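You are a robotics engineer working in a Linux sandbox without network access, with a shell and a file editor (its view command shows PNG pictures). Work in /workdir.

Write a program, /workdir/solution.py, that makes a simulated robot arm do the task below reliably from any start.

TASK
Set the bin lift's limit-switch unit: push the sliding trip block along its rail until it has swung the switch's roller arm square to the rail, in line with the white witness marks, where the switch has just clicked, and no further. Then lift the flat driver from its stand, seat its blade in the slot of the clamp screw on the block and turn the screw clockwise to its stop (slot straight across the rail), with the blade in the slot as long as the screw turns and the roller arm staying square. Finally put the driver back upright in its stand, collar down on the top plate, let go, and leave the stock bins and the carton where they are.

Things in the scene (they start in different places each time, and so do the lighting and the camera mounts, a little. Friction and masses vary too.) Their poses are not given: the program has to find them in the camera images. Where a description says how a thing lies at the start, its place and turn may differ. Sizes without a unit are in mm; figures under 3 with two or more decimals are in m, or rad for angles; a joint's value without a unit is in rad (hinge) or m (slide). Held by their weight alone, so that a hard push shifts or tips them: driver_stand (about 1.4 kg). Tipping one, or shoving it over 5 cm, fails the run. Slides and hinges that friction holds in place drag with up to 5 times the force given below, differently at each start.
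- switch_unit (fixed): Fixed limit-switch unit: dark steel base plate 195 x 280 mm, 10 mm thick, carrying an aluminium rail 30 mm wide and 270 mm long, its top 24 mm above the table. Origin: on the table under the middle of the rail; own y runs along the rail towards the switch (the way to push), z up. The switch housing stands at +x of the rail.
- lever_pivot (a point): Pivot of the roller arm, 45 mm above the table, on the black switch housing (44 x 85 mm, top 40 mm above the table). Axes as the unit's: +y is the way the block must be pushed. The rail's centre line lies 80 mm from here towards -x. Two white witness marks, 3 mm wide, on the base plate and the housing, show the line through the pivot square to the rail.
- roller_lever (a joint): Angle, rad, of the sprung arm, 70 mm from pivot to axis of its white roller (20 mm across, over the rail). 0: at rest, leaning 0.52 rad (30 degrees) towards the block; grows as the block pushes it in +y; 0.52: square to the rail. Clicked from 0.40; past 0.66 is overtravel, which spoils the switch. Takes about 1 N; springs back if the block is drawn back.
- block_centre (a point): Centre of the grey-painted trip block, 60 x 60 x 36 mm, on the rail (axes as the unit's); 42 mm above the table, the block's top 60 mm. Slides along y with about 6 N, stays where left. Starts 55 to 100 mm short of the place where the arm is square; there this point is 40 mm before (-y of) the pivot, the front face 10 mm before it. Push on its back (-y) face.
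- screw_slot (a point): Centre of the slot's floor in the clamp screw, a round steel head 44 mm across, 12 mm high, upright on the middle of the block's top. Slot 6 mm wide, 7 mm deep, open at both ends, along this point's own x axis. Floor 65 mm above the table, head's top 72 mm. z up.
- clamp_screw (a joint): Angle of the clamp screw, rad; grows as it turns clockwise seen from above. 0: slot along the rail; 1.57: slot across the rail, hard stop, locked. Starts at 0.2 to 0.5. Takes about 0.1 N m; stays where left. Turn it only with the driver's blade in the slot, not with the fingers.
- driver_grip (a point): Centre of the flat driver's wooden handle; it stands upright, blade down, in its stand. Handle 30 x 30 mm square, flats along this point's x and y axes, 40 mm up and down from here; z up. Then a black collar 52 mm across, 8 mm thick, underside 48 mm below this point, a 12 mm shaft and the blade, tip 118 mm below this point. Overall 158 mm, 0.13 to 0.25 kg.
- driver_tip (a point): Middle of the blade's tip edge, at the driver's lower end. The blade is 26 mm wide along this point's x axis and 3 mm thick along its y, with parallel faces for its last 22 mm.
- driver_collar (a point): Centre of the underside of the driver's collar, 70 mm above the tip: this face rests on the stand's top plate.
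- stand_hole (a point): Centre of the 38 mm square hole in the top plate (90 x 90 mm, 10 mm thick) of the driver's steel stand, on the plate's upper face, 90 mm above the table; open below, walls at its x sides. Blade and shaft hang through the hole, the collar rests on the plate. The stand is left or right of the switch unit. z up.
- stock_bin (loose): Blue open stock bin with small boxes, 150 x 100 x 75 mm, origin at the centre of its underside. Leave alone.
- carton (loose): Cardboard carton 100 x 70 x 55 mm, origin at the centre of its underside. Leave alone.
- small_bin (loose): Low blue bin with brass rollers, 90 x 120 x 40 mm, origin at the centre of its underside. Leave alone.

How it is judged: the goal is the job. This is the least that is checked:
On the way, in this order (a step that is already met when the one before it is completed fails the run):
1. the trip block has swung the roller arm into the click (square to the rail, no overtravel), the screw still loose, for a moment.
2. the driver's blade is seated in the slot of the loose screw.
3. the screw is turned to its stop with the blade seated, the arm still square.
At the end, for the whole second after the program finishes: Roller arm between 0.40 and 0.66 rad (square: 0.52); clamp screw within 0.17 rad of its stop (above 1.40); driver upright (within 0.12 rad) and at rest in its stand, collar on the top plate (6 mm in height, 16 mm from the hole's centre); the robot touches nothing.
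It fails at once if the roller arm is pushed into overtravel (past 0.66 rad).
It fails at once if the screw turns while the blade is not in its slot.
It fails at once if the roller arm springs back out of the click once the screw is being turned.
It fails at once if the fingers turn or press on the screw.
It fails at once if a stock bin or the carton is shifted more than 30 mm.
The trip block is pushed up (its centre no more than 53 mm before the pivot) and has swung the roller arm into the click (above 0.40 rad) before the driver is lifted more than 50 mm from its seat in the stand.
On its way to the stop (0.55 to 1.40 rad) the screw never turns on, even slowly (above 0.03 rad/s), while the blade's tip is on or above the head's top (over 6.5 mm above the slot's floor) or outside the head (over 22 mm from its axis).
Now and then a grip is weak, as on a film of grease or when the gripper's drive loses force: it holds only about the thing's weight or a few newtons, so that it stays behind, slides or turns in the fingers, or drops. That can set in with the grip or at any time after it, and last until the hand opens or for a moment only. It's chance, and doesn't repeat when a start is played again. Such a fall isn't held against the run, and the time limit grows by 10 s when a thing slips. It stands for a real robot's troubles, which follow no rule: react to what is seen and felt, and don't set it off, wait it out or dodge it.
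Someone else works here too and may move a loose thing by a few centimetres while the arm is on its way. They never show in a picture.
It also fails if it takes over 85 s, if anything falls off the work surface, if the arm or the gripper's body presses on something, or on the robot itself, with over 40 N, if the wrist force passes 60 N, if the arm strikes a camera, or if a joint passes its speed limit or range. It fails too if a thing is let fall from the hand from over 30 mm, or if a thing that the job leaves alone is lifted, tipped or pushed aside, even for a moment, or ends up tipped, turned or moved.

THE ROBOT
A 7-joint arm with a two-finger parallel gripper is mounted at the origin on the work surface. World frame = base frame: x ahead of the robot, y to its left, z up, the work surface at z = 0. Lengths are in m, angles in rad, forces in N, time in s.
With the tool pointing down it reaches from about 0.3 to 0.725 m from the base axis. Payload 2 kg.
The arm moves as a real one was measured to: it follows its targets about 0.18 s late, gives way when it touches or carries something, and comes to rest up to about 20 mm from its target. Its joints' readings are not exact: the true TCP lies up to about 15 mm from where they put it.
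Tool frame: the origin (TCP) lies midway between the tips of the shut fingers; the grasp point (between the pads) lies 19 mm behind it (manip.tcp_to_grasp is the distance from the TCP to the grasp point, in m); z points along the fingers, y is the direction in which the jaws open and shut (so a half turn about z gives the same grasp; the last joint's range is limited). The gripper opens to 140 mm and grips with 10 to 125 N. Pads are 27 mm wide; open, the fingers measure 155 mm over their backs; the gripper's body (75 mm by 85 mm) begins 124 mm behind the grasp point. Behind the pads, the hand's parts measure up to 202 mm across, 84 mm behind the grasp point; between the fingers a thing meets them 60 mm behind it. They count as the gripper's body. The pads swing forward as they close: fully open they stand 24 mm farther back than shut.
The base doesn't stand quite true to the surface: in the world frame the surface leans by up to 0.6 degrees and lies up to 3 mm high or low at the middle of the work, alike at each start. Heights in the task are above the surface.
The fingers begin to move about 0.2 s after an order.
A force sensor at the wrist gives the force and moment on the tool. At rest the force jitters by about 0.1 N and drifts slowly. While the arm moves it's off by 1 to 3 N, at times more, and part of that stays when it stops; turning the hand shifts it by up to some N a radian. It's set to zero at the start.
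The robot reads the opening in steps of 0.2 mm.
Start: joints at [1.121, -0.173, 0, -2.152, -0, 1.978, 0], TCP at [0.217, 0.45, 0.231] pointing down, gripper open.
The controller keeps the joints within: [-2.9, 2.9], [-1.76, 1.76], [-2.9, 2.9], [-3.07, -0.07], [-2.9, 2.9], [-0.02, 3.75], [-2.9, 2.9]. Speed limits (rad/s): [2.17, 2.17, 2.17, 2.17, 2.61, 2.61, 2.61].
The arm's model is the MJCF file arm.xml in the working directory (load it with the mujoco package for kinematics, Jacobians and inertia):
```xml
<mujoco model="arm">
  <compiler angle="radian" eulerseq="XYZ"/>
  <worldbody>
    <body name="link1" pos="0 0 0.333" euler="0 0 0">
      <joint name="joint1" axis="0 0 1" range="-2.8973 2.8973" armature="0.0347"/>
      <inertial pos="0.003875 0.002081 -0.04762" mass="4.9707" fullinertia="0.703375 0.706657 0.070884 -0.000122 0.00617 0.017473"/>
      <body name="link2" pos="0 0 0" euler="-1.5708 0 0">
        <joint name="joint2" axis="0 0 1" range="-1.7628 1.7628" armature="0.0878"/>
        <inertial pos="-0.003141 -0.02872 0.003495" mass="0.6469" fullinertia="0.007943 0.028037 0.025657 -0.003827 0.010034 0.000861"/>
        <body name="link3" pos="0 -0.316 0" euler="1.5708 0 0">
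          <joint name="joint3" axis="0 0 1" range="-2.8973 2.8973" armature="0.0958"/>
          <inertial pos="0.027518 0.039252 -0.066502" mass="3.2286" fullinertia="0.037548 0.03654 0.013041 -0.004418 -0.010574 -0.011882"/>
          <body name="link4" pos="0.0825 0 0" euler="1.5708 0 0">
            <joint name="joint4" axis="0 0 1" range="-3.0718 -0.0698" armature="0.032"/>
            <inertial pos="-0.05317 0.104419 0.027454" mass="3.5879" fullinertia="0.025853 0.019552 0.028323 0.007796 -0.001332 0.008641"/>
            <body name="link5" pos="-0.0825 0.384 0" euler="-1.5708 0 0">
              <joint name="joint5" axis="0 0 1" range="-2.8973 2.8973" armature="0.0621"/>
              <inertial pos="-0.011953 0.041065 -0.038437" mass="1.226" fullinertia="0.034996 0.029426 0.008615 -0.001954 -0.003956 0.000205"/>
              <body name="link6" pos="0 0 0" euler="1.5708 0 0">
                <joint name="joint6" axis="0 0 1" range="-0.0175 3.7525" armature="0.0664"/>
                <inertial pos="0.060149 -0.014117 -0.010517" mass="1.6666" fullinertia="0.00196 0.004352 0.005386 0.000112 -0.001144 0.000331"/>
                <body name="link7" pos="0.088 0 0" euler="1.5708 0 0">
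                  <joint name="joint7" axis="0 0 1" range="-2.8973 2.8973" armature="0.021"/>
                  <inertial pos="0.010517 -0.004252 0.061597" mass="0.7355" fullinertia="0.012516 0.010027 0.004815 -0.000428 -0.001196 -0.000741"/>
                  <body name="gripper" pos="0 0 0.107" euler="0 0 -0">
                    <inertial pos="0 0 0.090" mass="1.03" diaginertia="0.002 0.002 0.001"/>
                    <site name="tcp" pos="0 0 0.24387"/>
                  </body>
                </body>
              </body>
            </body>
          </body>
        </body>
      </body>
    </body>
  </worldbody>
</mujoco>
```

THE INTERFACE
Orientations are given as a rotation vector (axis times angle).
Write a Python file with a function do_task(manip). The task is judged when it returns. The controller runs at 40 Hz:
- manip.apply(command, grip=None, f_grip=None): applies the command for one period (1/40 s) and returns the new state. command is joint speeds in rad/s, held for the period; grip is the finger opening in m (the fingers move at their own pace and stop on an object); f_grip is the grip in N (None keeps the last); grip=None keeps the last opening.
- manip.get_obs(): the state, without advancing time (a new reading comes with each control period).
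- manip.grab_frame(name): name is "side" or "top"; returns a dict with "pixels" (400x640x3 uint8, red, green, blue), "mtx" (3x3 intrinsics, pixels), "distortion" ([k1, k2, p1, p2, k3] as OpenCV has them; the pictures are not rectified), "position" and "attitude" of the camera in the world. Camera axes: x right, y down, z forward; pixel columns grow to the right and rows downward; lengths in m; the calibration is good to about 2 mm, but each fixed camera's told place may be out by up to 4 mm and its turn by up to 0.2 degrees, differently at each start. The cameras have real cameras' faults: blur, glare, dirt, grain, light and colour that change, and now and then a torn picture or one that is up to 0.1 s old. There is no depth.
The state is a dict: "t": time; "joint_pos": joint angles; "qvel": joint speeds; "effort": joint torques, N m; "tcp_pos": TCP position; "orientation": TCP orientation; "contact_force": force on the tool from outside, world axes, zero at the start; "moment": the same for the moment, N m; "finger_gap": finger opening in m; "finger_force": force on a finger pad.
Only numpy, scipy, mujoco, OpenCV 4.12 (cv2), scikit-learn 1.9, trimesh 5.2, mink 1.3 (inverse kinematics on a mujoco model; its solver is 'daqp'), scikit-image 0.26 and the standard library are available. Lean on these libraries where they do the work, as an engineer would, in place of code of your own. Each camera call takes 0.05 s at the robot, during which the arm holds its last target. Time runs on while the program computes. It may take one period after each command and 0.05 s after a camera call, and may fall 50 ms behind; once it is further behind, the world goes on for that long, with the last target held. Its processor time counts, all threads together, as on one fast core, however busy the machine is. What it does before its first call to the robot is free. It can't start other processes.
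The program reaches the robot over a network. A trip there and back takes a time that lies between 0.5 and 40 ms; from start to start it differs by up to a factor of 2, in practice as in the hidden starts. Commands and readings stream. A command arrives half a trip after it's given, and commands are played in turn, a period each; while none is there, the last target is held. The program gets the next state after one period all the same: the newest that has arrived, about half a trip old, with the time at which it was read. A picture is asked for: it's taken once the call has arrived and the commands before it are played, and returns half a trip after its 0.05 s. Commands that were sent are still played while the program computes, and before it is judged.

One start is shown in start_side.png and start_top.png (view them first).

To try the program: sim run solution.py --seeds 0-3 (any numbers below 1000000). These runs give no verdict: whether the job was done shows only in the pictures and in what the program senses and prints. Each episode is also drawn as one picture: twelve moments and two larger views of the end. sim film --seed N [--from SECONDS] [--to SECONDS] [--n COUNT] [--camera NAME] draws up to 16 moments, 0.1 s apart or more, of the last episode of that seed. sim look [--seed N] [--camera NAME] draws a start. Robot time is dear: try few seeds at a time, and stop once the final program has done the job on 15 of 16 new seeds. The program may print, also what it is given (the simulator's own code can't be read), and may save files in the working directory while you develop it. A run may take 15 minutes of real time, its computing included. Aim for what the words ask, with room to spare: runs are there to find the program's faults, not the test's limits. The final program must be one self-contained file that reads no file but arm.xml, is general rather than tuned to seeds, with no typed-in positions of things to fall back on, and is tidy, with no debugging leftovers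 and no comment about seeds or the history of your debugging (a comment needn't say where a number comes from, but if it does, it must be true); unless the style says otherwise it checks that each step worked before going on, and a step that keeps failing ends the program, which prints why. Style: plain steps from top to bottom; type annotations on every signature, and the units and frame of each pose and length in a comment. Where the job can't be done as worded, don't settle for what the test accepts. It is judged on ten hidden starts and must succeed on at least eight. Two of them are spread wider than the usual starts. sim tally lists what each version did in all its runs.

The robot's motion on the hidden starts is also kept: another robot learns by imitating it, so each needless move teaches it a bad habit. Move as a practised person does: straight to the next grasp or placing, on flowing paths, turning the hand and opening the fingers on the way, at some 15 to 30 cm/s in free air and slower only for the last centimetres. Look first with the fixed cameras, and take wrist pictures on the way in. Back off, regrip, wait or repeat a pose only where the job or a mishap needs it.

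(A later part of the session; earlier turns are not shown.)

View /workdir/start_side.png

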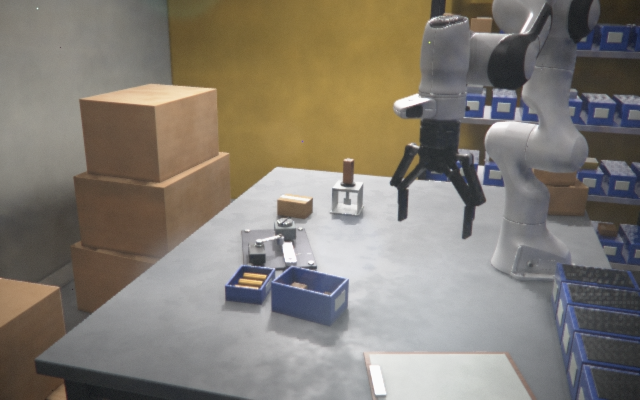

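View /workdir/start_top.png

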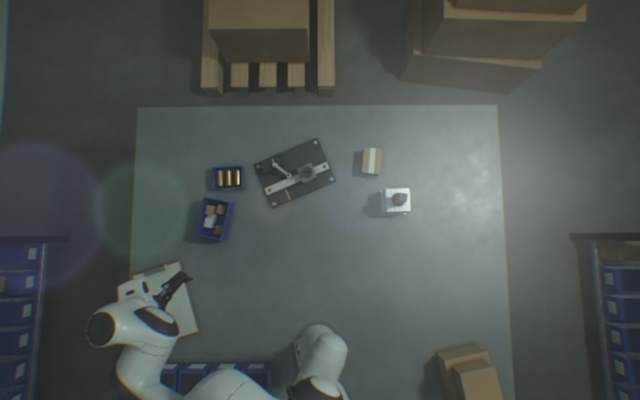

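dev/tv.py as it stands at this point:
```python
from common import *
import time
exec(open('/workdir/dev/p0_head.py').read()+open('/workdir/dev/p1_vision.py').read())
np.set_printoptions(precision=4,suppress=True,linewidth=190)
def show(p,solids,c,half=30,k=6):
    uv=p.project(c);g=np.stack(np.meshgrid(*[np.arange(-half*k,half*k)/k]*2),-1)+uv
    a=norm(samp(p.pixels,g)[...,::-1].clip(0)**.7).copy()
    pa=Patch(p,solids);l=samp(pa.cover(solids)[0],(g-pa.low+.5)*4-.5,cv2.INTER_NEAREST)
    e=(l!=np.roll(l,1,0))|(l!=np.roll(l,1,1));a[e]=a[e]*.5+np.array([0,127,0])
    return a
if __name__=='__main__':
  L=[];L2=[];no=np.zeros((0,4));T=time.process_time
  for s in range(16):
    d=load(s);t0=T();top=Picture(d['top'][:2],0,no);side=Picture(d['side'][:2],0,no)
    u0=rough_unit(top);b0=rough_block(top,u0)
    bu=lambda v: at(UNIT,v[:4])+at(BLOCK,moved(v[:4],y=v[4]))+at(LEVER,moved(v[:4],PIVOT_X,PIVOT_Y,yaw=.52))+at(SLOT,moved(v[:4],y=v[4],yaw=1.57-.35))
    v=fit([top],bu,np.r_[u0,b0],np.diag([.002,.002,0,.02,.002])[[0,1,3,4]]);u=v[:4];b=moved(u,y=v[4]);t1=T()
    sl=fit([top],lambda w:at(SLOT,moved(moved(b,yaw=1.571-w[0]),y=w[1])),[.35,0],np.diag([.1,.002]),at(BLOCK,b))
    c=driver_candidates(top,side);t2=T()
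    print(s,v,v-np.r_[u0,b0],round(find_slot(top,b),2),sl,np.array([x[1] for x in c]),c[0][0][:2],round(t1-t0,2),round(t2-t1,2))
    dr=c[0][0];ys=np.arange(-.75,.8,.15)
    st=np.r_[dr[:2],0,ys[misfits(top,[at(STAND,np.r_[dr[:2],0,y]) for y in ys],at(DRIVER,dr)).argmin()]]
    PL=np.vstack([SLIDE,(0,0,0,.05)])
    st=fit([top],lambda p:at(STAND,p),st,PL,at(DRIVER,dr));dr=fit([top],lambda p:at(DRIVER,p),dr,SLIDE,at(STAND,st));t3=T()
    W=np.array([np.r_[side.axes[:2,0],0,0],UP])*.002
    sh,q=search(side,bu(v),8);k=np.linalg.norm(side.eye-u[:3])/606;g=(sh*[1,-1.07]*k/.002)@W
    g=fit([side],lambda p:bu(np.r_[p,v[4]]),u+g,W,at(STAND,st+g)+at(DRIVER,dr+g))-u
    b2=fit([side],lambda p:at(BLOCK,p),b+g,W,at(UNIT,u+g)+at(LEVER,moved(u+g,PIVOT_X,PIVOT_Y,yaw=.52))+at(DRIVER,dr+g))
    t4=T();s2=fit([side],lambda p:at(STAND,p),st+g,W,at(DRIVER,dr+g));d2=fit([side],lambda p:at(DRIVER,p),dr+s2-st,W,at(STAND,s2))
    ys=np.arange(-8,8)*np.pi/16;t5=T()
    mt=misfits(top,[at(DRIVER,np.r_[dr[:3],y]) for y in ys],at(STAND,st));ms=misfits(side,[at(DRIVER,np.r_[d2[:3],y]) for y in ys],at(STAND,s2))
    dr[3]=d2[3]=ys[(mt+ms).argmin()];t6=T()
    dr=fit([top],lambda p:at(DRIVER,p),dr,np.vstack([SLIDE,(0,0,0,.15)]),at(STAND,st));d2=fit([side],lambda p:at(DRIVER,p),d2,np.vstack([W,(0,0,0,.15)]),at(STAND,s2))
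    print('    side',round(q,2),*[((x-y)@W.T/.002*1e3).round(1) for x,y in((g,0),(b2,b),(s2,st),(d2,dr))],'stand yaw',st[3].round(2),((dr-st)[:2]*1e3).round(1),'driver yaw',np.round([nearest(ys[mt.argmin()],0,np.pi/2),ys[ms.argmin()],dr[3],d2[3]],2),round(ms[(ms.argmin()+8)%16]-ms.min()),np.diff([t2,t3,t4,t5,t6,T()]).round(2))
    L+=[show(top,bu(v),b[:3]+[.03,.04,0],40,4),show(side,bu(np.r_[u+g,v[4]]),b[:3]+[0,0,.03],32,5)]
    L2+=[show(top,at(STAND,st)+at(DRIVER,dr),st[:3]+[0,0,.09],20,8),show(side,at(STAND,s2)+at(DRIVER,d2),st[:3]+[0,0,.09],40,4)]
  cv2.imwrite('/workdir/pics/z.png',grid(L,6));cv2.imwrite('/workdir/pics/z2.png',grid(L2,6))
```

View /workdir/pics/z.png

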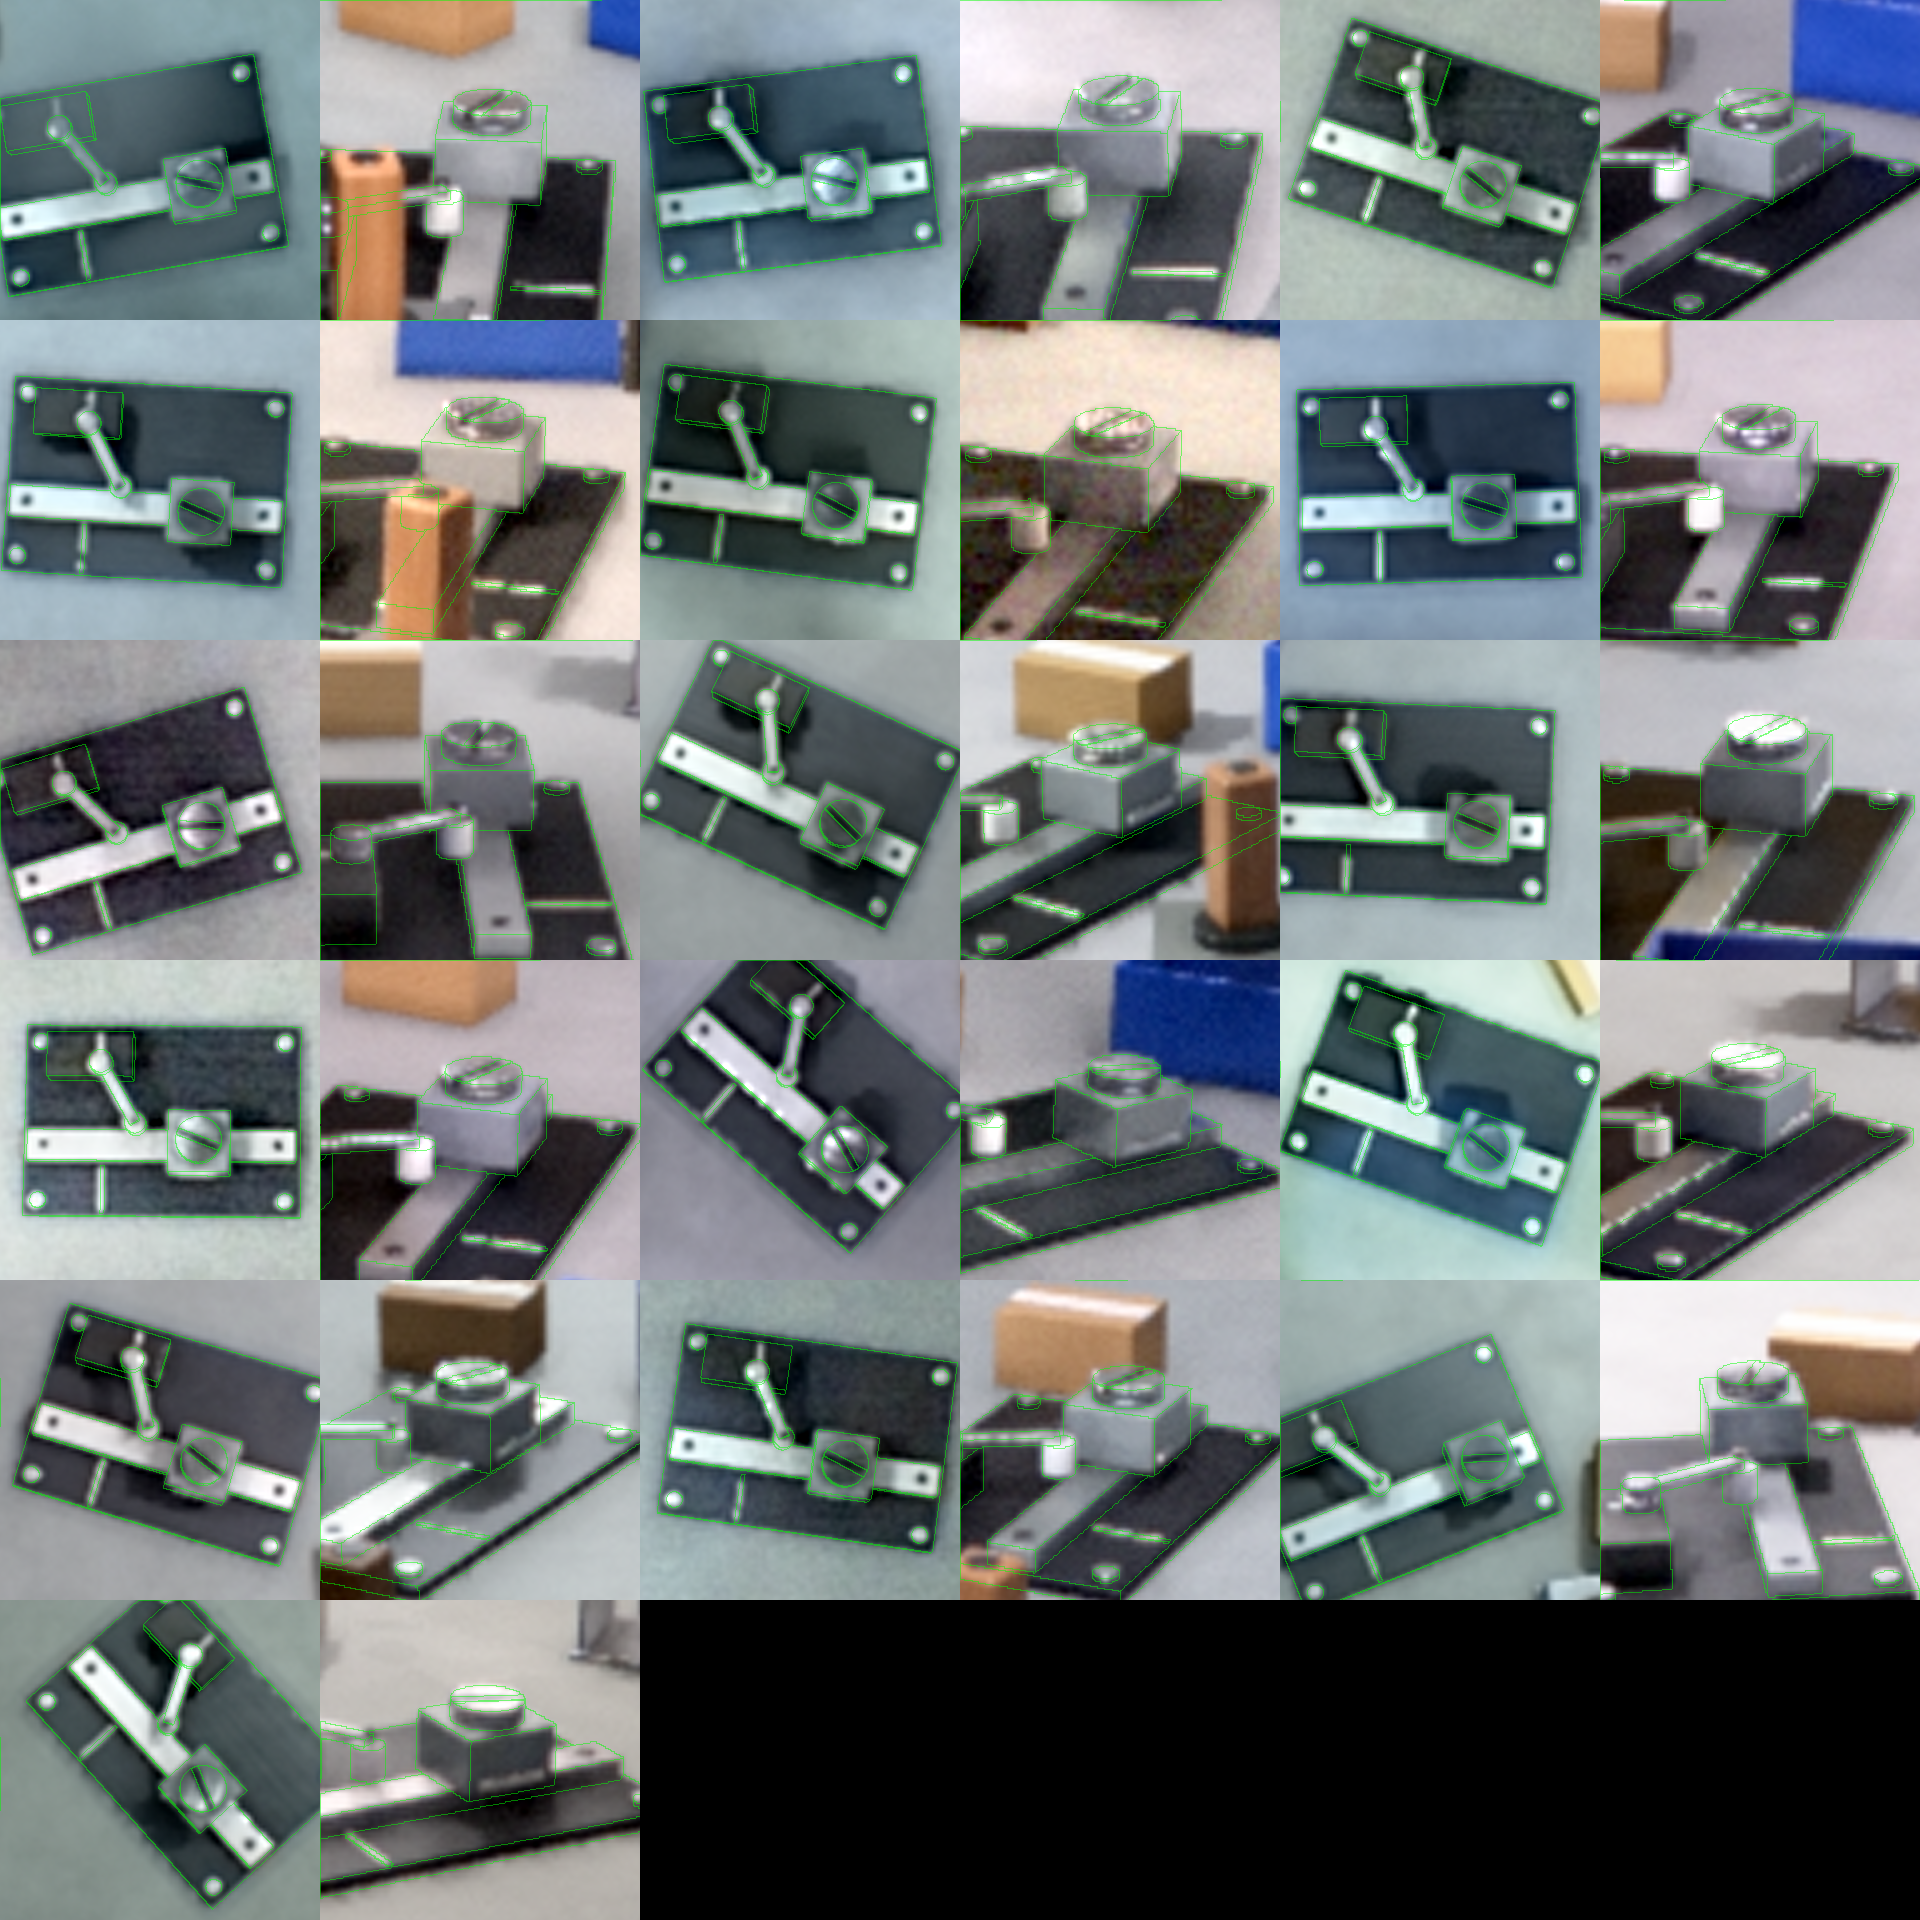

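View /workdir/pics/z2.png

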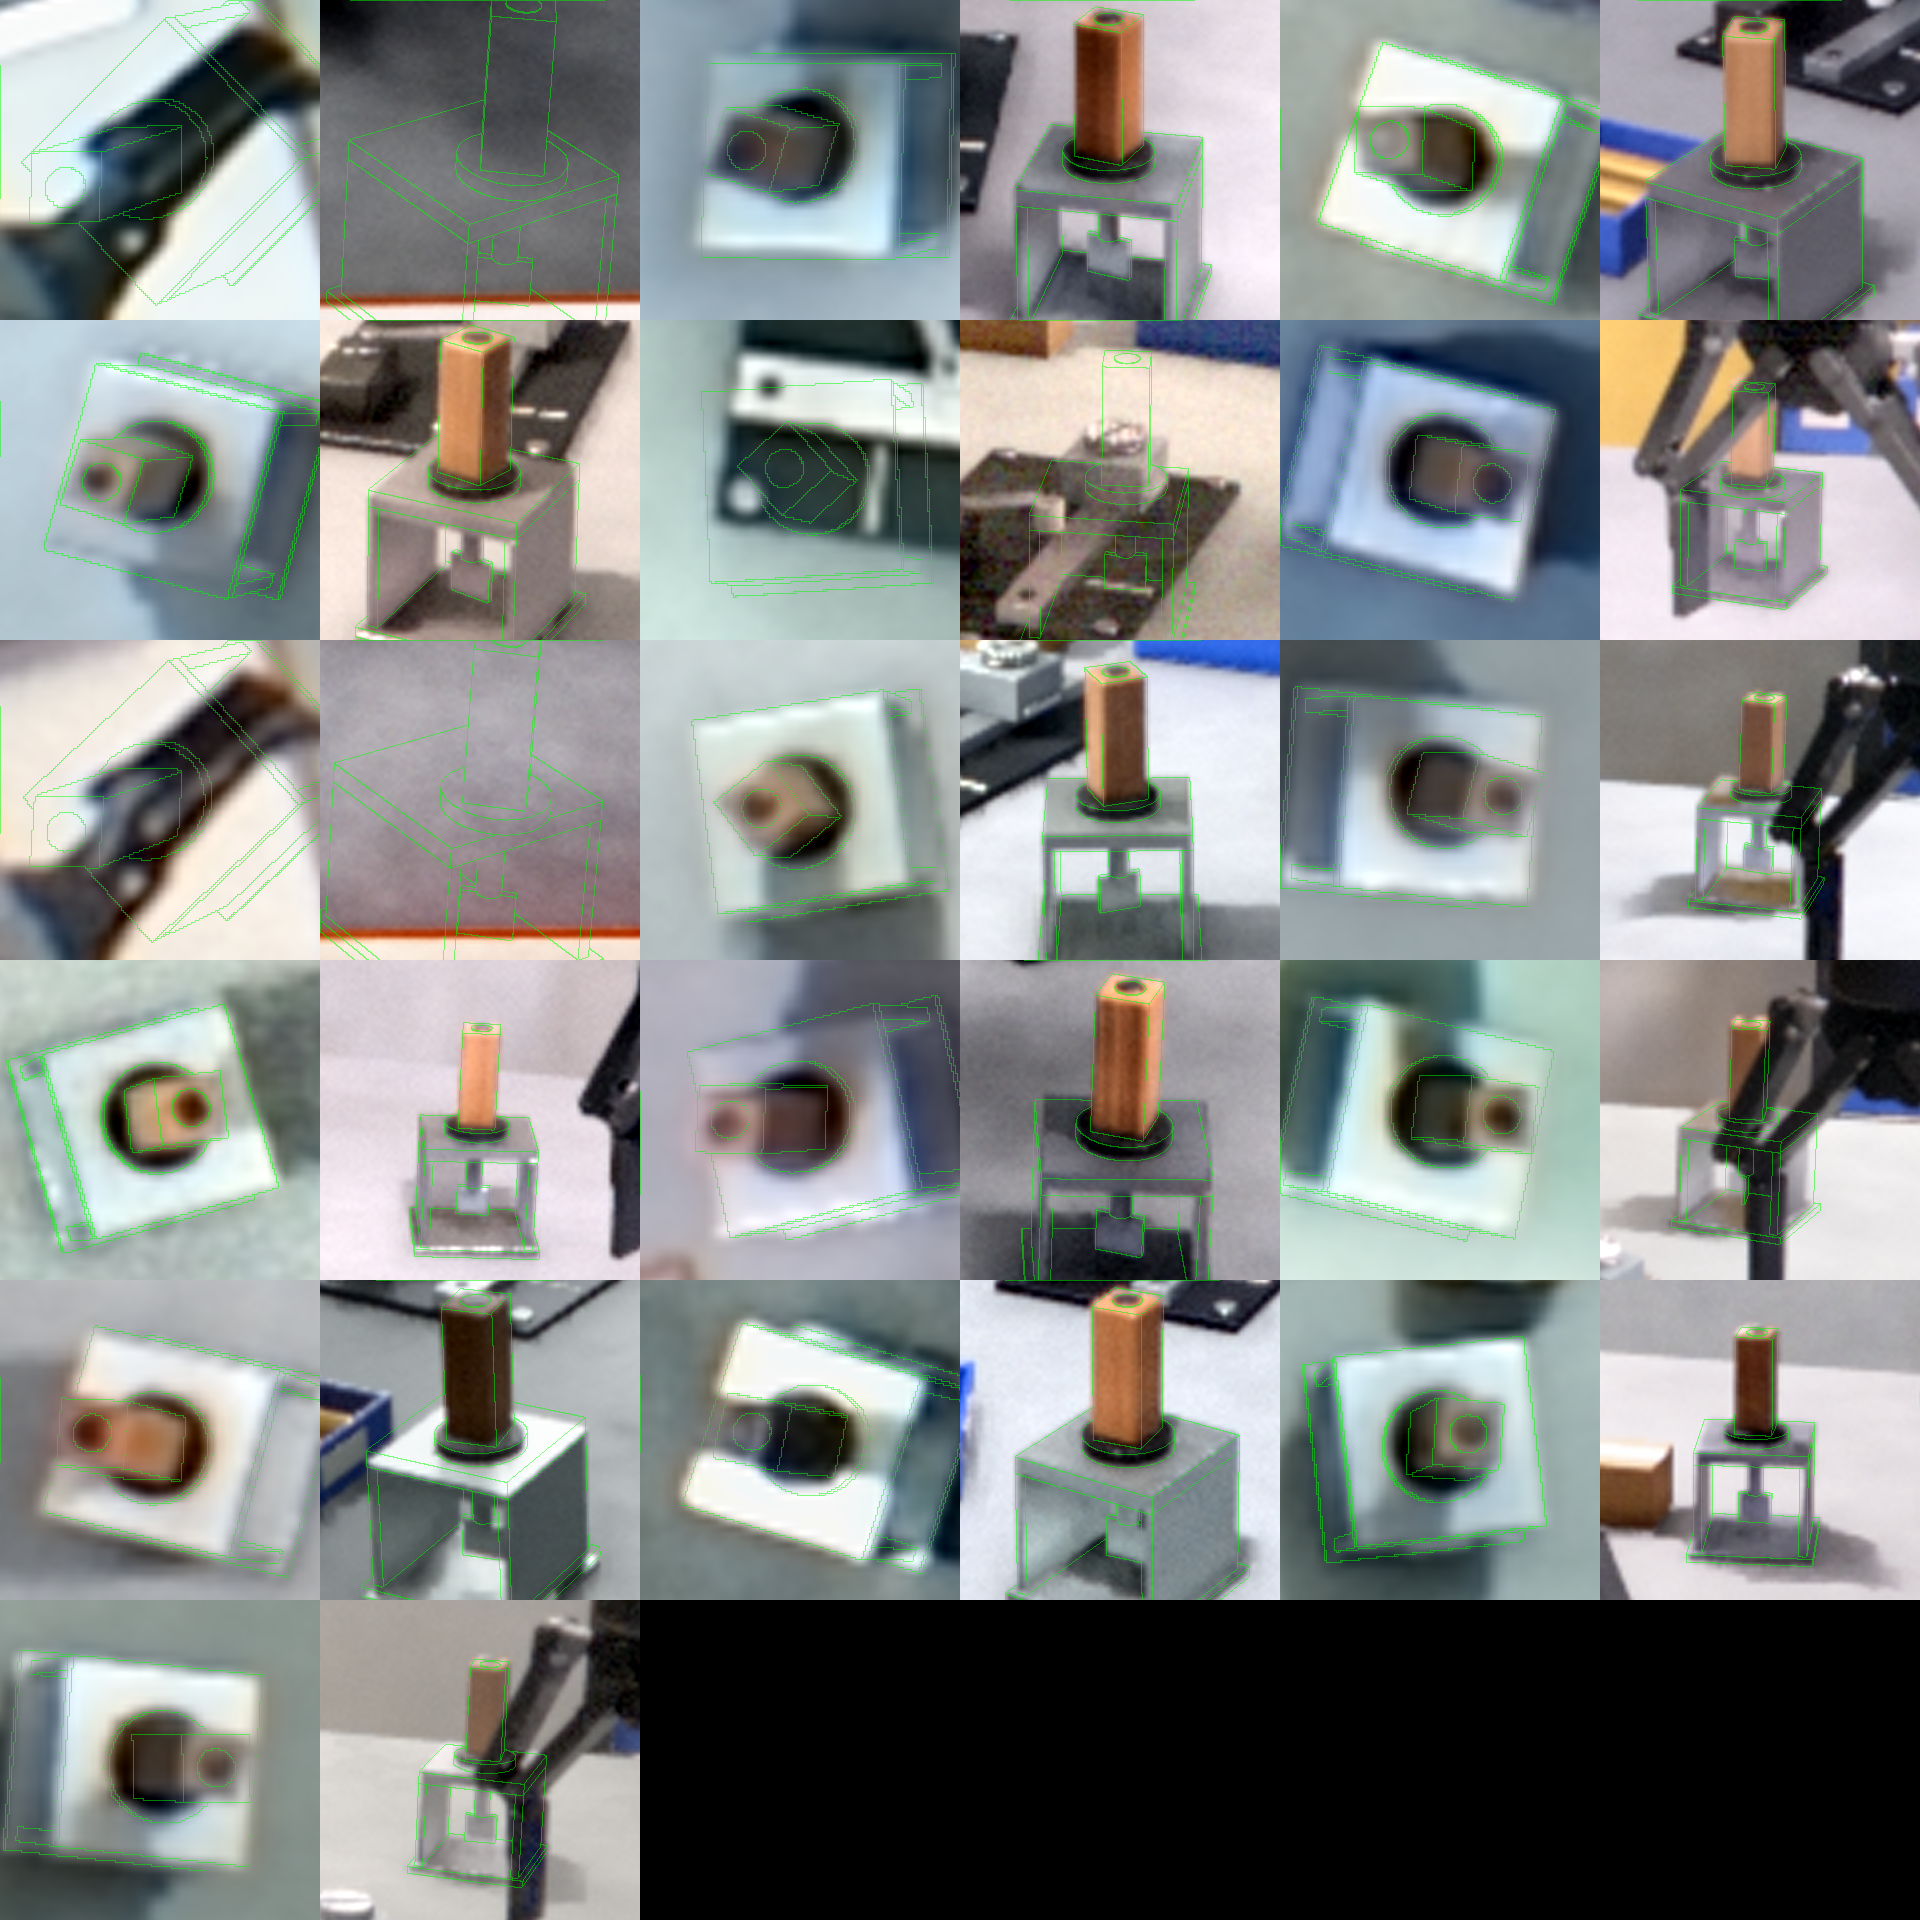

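```bash
cd /workdir; cat > dev/p2_arm.py <<'E'


# ---------------------------------------------------------------- moving

DT = 1 / 40  # s, control period
FAST = 0.30  # m/s, in free air


def pointing_down(yaw: float) -> Rotation:
    """Orientation (base) of the tool pointing down, its x axis at yaw (rad)."""
    return Rotation.from_euler("xz", (np.pi, yaw))


class Arm:
    """Makes the soft, sticky arm follow a reference. All poses are of the TCP, in m and rad, base frame.

    The robot pulls its joints to their targets with springs and dampers. Each target is set ahead of
    the reference by as much as damping, inertia, friction and the load on the tool will hold it back.
    """
    JOINT_STIFFNESS = np.diag([40.0, 30, 50, 25, 35, 25, 10])  # N m/rad
    JOINT_DAMPING = np.diag([4.0, 6, 5, 5, 3, 2, 1])  # N m s/rad
    FLANGE_STIFFNESS = np.diag([400.0] * 3 + [15.0] * 3)  # N/m, N m/rad
    FLANGE_DAMPING = np.diag([37.0] * 3 + [2.0] * 3)  # N s/m, N m s/rad
    FRICTION = np.array([0.76, 1.10, 0.72, 1.02, 0.84, 0.56, 0.51])  # N m
    BIAS = np.array([-0.40, -0.93, -0.21, 0.68, -0.04, -0.14, -0.04])  # N m
    DELAY = 4.6  # periods from a command until the readings show it

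    def __init__(self, manip: Any) -> None:
        self.manip = manip
        self.model = mujoco.MjModel.from_xml_path("arm.xml")
        self.reference = mink.Configuration(self.model)
        self.tcp_task = mink.FrameTask("tcp", "site", position_cost=1.0, orientation_cost=0.5)
        self.elbow_task = mink.PostureTask(self.model, cost=[0, 0, 0.01, 0, 0, 0, 0])
        self.elbow_task.set_target(np.zeros(7))
        self.limits = [mink.ConfigurationLimit(self.model, min_distance_from_limits=0.08)]
        self.state = manip.get_obs()
        self.target = self.state["joint_pos"].copy()
        self.reference.update(self.target)
        self.past = deque([self.target.copy()] * 8, maxlen=8)  # joint references, newest first
        self.place = self.state["tcp_pos"].copy()  # reference position
        self.attitude = Rotation.from_rotvec(self.state["orientation"])  # reference orientation
        self.speed, self.acceleration, self.sliding, self.trim = np.zeros((4, 7))
        self.effort = np.zeros(6)  # force (N) and moment (N m) for the tool to exert at the TCP
        self.wrench = np.zeros(6)  # smoothed force (N) and moment (N m) on the tool
        self.gap, self.squeeze = 0.140, 60.0  # finger orders: m, N
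        self.blind = 0  # periods for which the readings still show a pause
        self.yields = np.zeros((0, 6))

    @property
    def pose(self) -> Array:
        x_axis = Rotation.from_rotvec(self.state["orientation"]).as_matrix()[:, 0]
        return np.append(self.state["tcp_pos"], np.arctan2(x_axis[1], x_axis[0]))

    def point(self, reach: float) -> Array:
        """Measured position (m, base) of the point that lies reach (m) along the tool's z axis."""
        return self.state["tcp_pos"] + Rotation.from_rotvec(self.state["orientation"]).apply((0, 0, reach))

    def step(self, place: Array, attitude: Rotation) -> None:
        self.place, self.attitude = np.array(place), attitude
        self.tcp_task.set_target(mink.SE3.from_rotation_and_translation(
            mink.SO3(attitude.as_quat(scalar_first=True)), self.place))
        for _ in range(2):
            self.reference.integrate_inplace(mink.solve_ik(
                self.reference, [self.tcp_task, self.elbow_task], DT, "daqp", 1e-6, limits=self.limits), DT)
        joints, data = self.reference.q, self.reference.data
        flange, tcp = np.zeros((2, 6, 7))
        mujoco.mj_forward(self.model, data)
        mujoco.mj_jacBody(self.model, data, flange[:3], flange[3:], self.model.body("gripper").id)
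        mujoco.mj_jacSite(self.model, data, tcp[:3], tcp[3:], self.model.site("tcp").id)

        speed = (joints - self.past[0]) / DT
        self.acceleration += 0.6 * (np.clip((speed - self.speed) / DT, -6, 6) - self.acceleration)
        self.speed = speed
        self.past.appendleft(joints)
        late, share = int(self.DELAY), self.DELAY % 1
        error = (1 - share) * self.past[late] + share * self.past[late + 1] - self.state["joint_pos"]
        error -= np.linalg.pinv(tcp) @ self.yields.T @ self.yields @ tcp @ error
        if self.blind:
            self.blind -= 1
            error[:] = 0
        self.trim += KI * DT * error / (1 + (np.linalg.norm(tcp[:3] @ speed) / 0.1) ** 2)
        self.sliding += 0.5 * (np.tanh((speed + LAM * error) / V0) - self.sliding)

        inertia = np.zeros(7)
        mujoco.mj_mulM(self.model, data, inertia, self.acceleration)
        torque = (inertia + (self.JOINT_DAMPING + flange.T @ self.FLANGE_DAMPING @ flange) @ speed
                  + CF * self.FRICTION * self.sliding + self.BIAS + tcp.T @ self.effort)
        lead = np.linalg.solve(self.JOINT_STIFFNESS + flange.T @ self.FLANGE_STIFFNESS @ flange, torque)
        wanted = np.clip(joints + lead + self.trim + KP * error, *(self.model.jnt_range + (0.02, -0.02)).T)
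        command = np.clip((wanted - self.target) / DT, -2.0, 2.0)
        self.target += command * DT
        self.state = self.manip.apply(command, grip=self.gap, f_grip=self.squeeze)
        self.wrench += 0.5 * (np.append(self.state["contact_force"], self.state["moment"]) - self.wrench)

    def hold(self, seconds: float, until: Callable[[], bool] = lambda: False) -> bool:
        for _ in range(round(seconds / DT)):
            self.step(self.place, self.attitude)
            if until():
                return True
        return False

    def move(self, stops: Sequence[tuple[Array, float]], until: Callable[[], bool] = lambda: False) -> bool:
        for place, attitude in zip(*flowing_path(self.place, self.attitude, stops)):
            self.step(place, attitude)
            if until():
                return True
        return False


def flowing_path(place, attitude, stops):
    """Each leg is run at its own steady speed; smoothing over time then rounds the corners."""
    places, attitudes, times = [place], [attitude], [0.0]
    for pose, speed in stops:
        places.append(pose[:3])
        attitudes.append(pointing_down(pose[3]))
        turn = (attitudes[-1] * attitudes[-2].inv()).magnitude()
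        times.append(times[-1] + max(np.linalg.norm(places[-1] - places[-2]) / speed, turn / 1.3, 1e-3))
    width = round((0.2 + 1.2 * max(speed for _, speed in stops)) / DT)
    ticks = np.clip(np.arange(-width + 2, times[-1] / DT + width) * DT, 0, times[-1])
    window = np.hanning(width + 2)[1:-1]
    window /= window.sum()
    path = np.array([np.convolve(np.interp(ticks, times, axis), window, "valid") for axis in np.transpose(places)]).T
    turns = [(a * attitude.inv()).as_rotvec() for a in attitudes]
    turns = np.array([np.convolve(np.interp(ticks, times, axis), window, "valid") for axis in np.transpose(turns)]).T
    return path, Rotation.from_rotvec(turns) * attitude
E
cat > dev/local.py <<'E'
import os;os.chdir('/workdir')
exec(open('dev/p0_head.py').read()+open('dev/p2_arm.py').read())
np.set_printoptions(precision=2,suppress=True,linewidth=190)
class Sim:
    def __init__(s,lag=3.7,seed=0):
        r=np.random.default_rng(seed)
        s.m=m=mujoco.MjModel.from_xml_path('arm.xml');m.opt.timestep=.001;m.opt.noslip_iterations=5;m.opt.gravity[:]=0
        m.dof_frictionloss[:]=Arm.FRICTION*r.uniform(.9,1.12,7);s.bias=Arm.BIAS+r.normal(size=7)*[.12,.15,.08,.1,.02,.04,.02]
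        s.d=mujoco.MjData(m);s.d.qpos[:]=[1.121,-.1695,0,-2.152,0,1.978,0];s.T=[s.d.qpos.copy()]*10;s.lag=lag;mujoco.mj_forward(m,s.d);s.log=[]
    def get_obs(s):
        d=s.d;return dict(t=d.time,joint_pos=d.qpos.copy(),qvel=d.qvel.copy(),tcp_pos=d.site_xpos[0].copy(),orientation=Rotation.from_matrix(d.site_xmat[0].reshape(3,3)).as_rotvec(),contact_force=np.zeros(3),moment=np.zeros(3))
    def apply(s,c,grip=None,f_grip=None):
        s.T.append(s.T[-1]+c*DT);d=s.d;J=np.zeros((6,7));s.log.append(c)
        for i in range(25):
            x=len(s.T)-2+(i+1)/25-s.lag;k=int(x);e=s.T[k]+(x-k)*(s.T[k+1]-s.T[k])-d.qpos
            mujoco.mj_jacBody(s.m,d,J[:3],J[3:],8)
            d.qfrc_applied[:]=Arm.JOINT_STIFFNESS@e-Arm.JOINT_DAMPING@d.qvel+J.T@(Arm.FLANGE_STIFFNESS@(J@e)-Arm.FLANGE_DAMPING@(J@d.qvel))-s.bias
            mujoco.mj_step(s.m,d)
        return s.get_obs()
for KI,KP,LAM,V0,CF in [(2,0,4,.01,.8),(2,.3,4,.01,.8),(3,.5,4,.01,.8),(2,.3,4,.02,.9),(2,.3,2,.01,.9),(2,.3,4,.005,.8),(2,.3,2,.005,.7),(1,.3,4,.01,.9),(3,.3,1,.005,.9),(1.5,.5,1,.008,.9)]:
  R=[]
  for seed,lag in enumerate((3.2,3.7,4.2)):
    s=Sim(lag,seed);a=Arm(s);H=[]
    def rec(): H.append((a.point(.09)-a.place+[0,0,.09])*1e3);return False
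    a.move([(np.array([.5,0,.22,1.2]),.3),(np.array([.5,0,.18,1.2]),.15),(np.array([.5,0,.165,1.2]),.025)]);a.hold(2,rec);H1=np.linalg.norm(np.array(H)[:,:2],axis=1);H=[]
    a.move([(np.array([.503,0.002,.165,1.2]),.008)]);a.hold(1,rec);H2=np.linalg.norm(H,axis=1)
    R.append([H1[0],H1[8],H1[20],H1[40:].max(),H2[5],H2[20:].max(),np.std(s.log[-20:],0).max()])
  print((KI,KP,LAM,V0,CF),*np.array(R))
E
python dev/local.py
```

```text
(2, 0, 4, 0.01, 0.8) [0.79 0.68 0.51 0.35 1.78 1.54 0.  ] [0.19 0.19 0.19 0.21 2.15 0.84 0.  ] [0.98 0.7  0.53 0.39 1.08 1.1  0.  ]
(2, 0.3, 4, 0.01, 0.8) [0.62 0.54 0.42 0.31 0.87 0.73 0.  ] [0.3  0.29 0.28 0.28 1.02 0.76 0.  ] [0.72 0.66 0.56 0.43 1.2  0.47 0.  ]
(3, 0.5, 4, 0.01, 0.8) [0.43 0.42 0.41 0.17 0.54 0.25 0.01] [0.41 0.39 0.38 0.32 1.43 0.2  0.01] [0.62 0.58 0.31 0.39 0.77 1.09 0.01]
(2, 0.3, 4, 0.02, 0.9) [1.   0.87 0.68 0.45 1.19 1.01 0.  ] [0.3  0.3  0.3  0.3  1.35 1.42 0.01] [0.82 0.75 0.65 0.51 1.32 0.69 0.  ]
(2, 0.3, 2, 0.01, 0.9) [0.96 0.83 0.62 0.36 1.19 1.05 0.  ] [0.27 0.26 0.26 0.26 0.56 0.55 0.  ] [0.88 0.79 0.6  0.43 1.75 1.64 0.  ]
(2, 0.3, 4, 0.005, 0.8) [0.36 0.32 0.28 0.24 0.55 0.33 0.  ] [0.26 0.25 0.24 0.25 0.94 0.19 0.01] [0.66 0.61 0.53 0.41 1.02 0.43 0.  ]
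(2, 0.3, 2, 0.005, 0.7) [0.59 0.51 0.41 0.31 1.3  1.02 0.  ] [0.34 0.31 0.29 0.3  1.52 0.8  0.  ] [0.8  0.71 0.58 0.43 1.   0.27 0.01]
(1, 0.3, 4, 0.01, 0.9) [0.72 0.64 0.52 0.36 0.81 0.68 0.  ] [0.27 0.26 0.25 0.25 1.   0.98 0.  ] [0.74 0.72 0.7  0.66 0.97 0.96 0.  ]
(3, 0.3, 1, 0.005, 0.9) [0.63 0.49 0.3  0.41 0.68 0.34 0.  ] [0.17 0.17 0.17 0.16 1.48 0.71 0.  ] [0.46 0.38 0.26 0.3  1.38 0.78 0.01]
(1.5, 0.5, 1, 0.008, 0.9) [0.95 0.83 0.67 0.44 1.31 1.17 0.  ] [0.42 0.4  0.38 0.36 0.74 0.76 0.  ] [0.88 0.85 0.81 0.73 1.76 1.66 0.  ]
```

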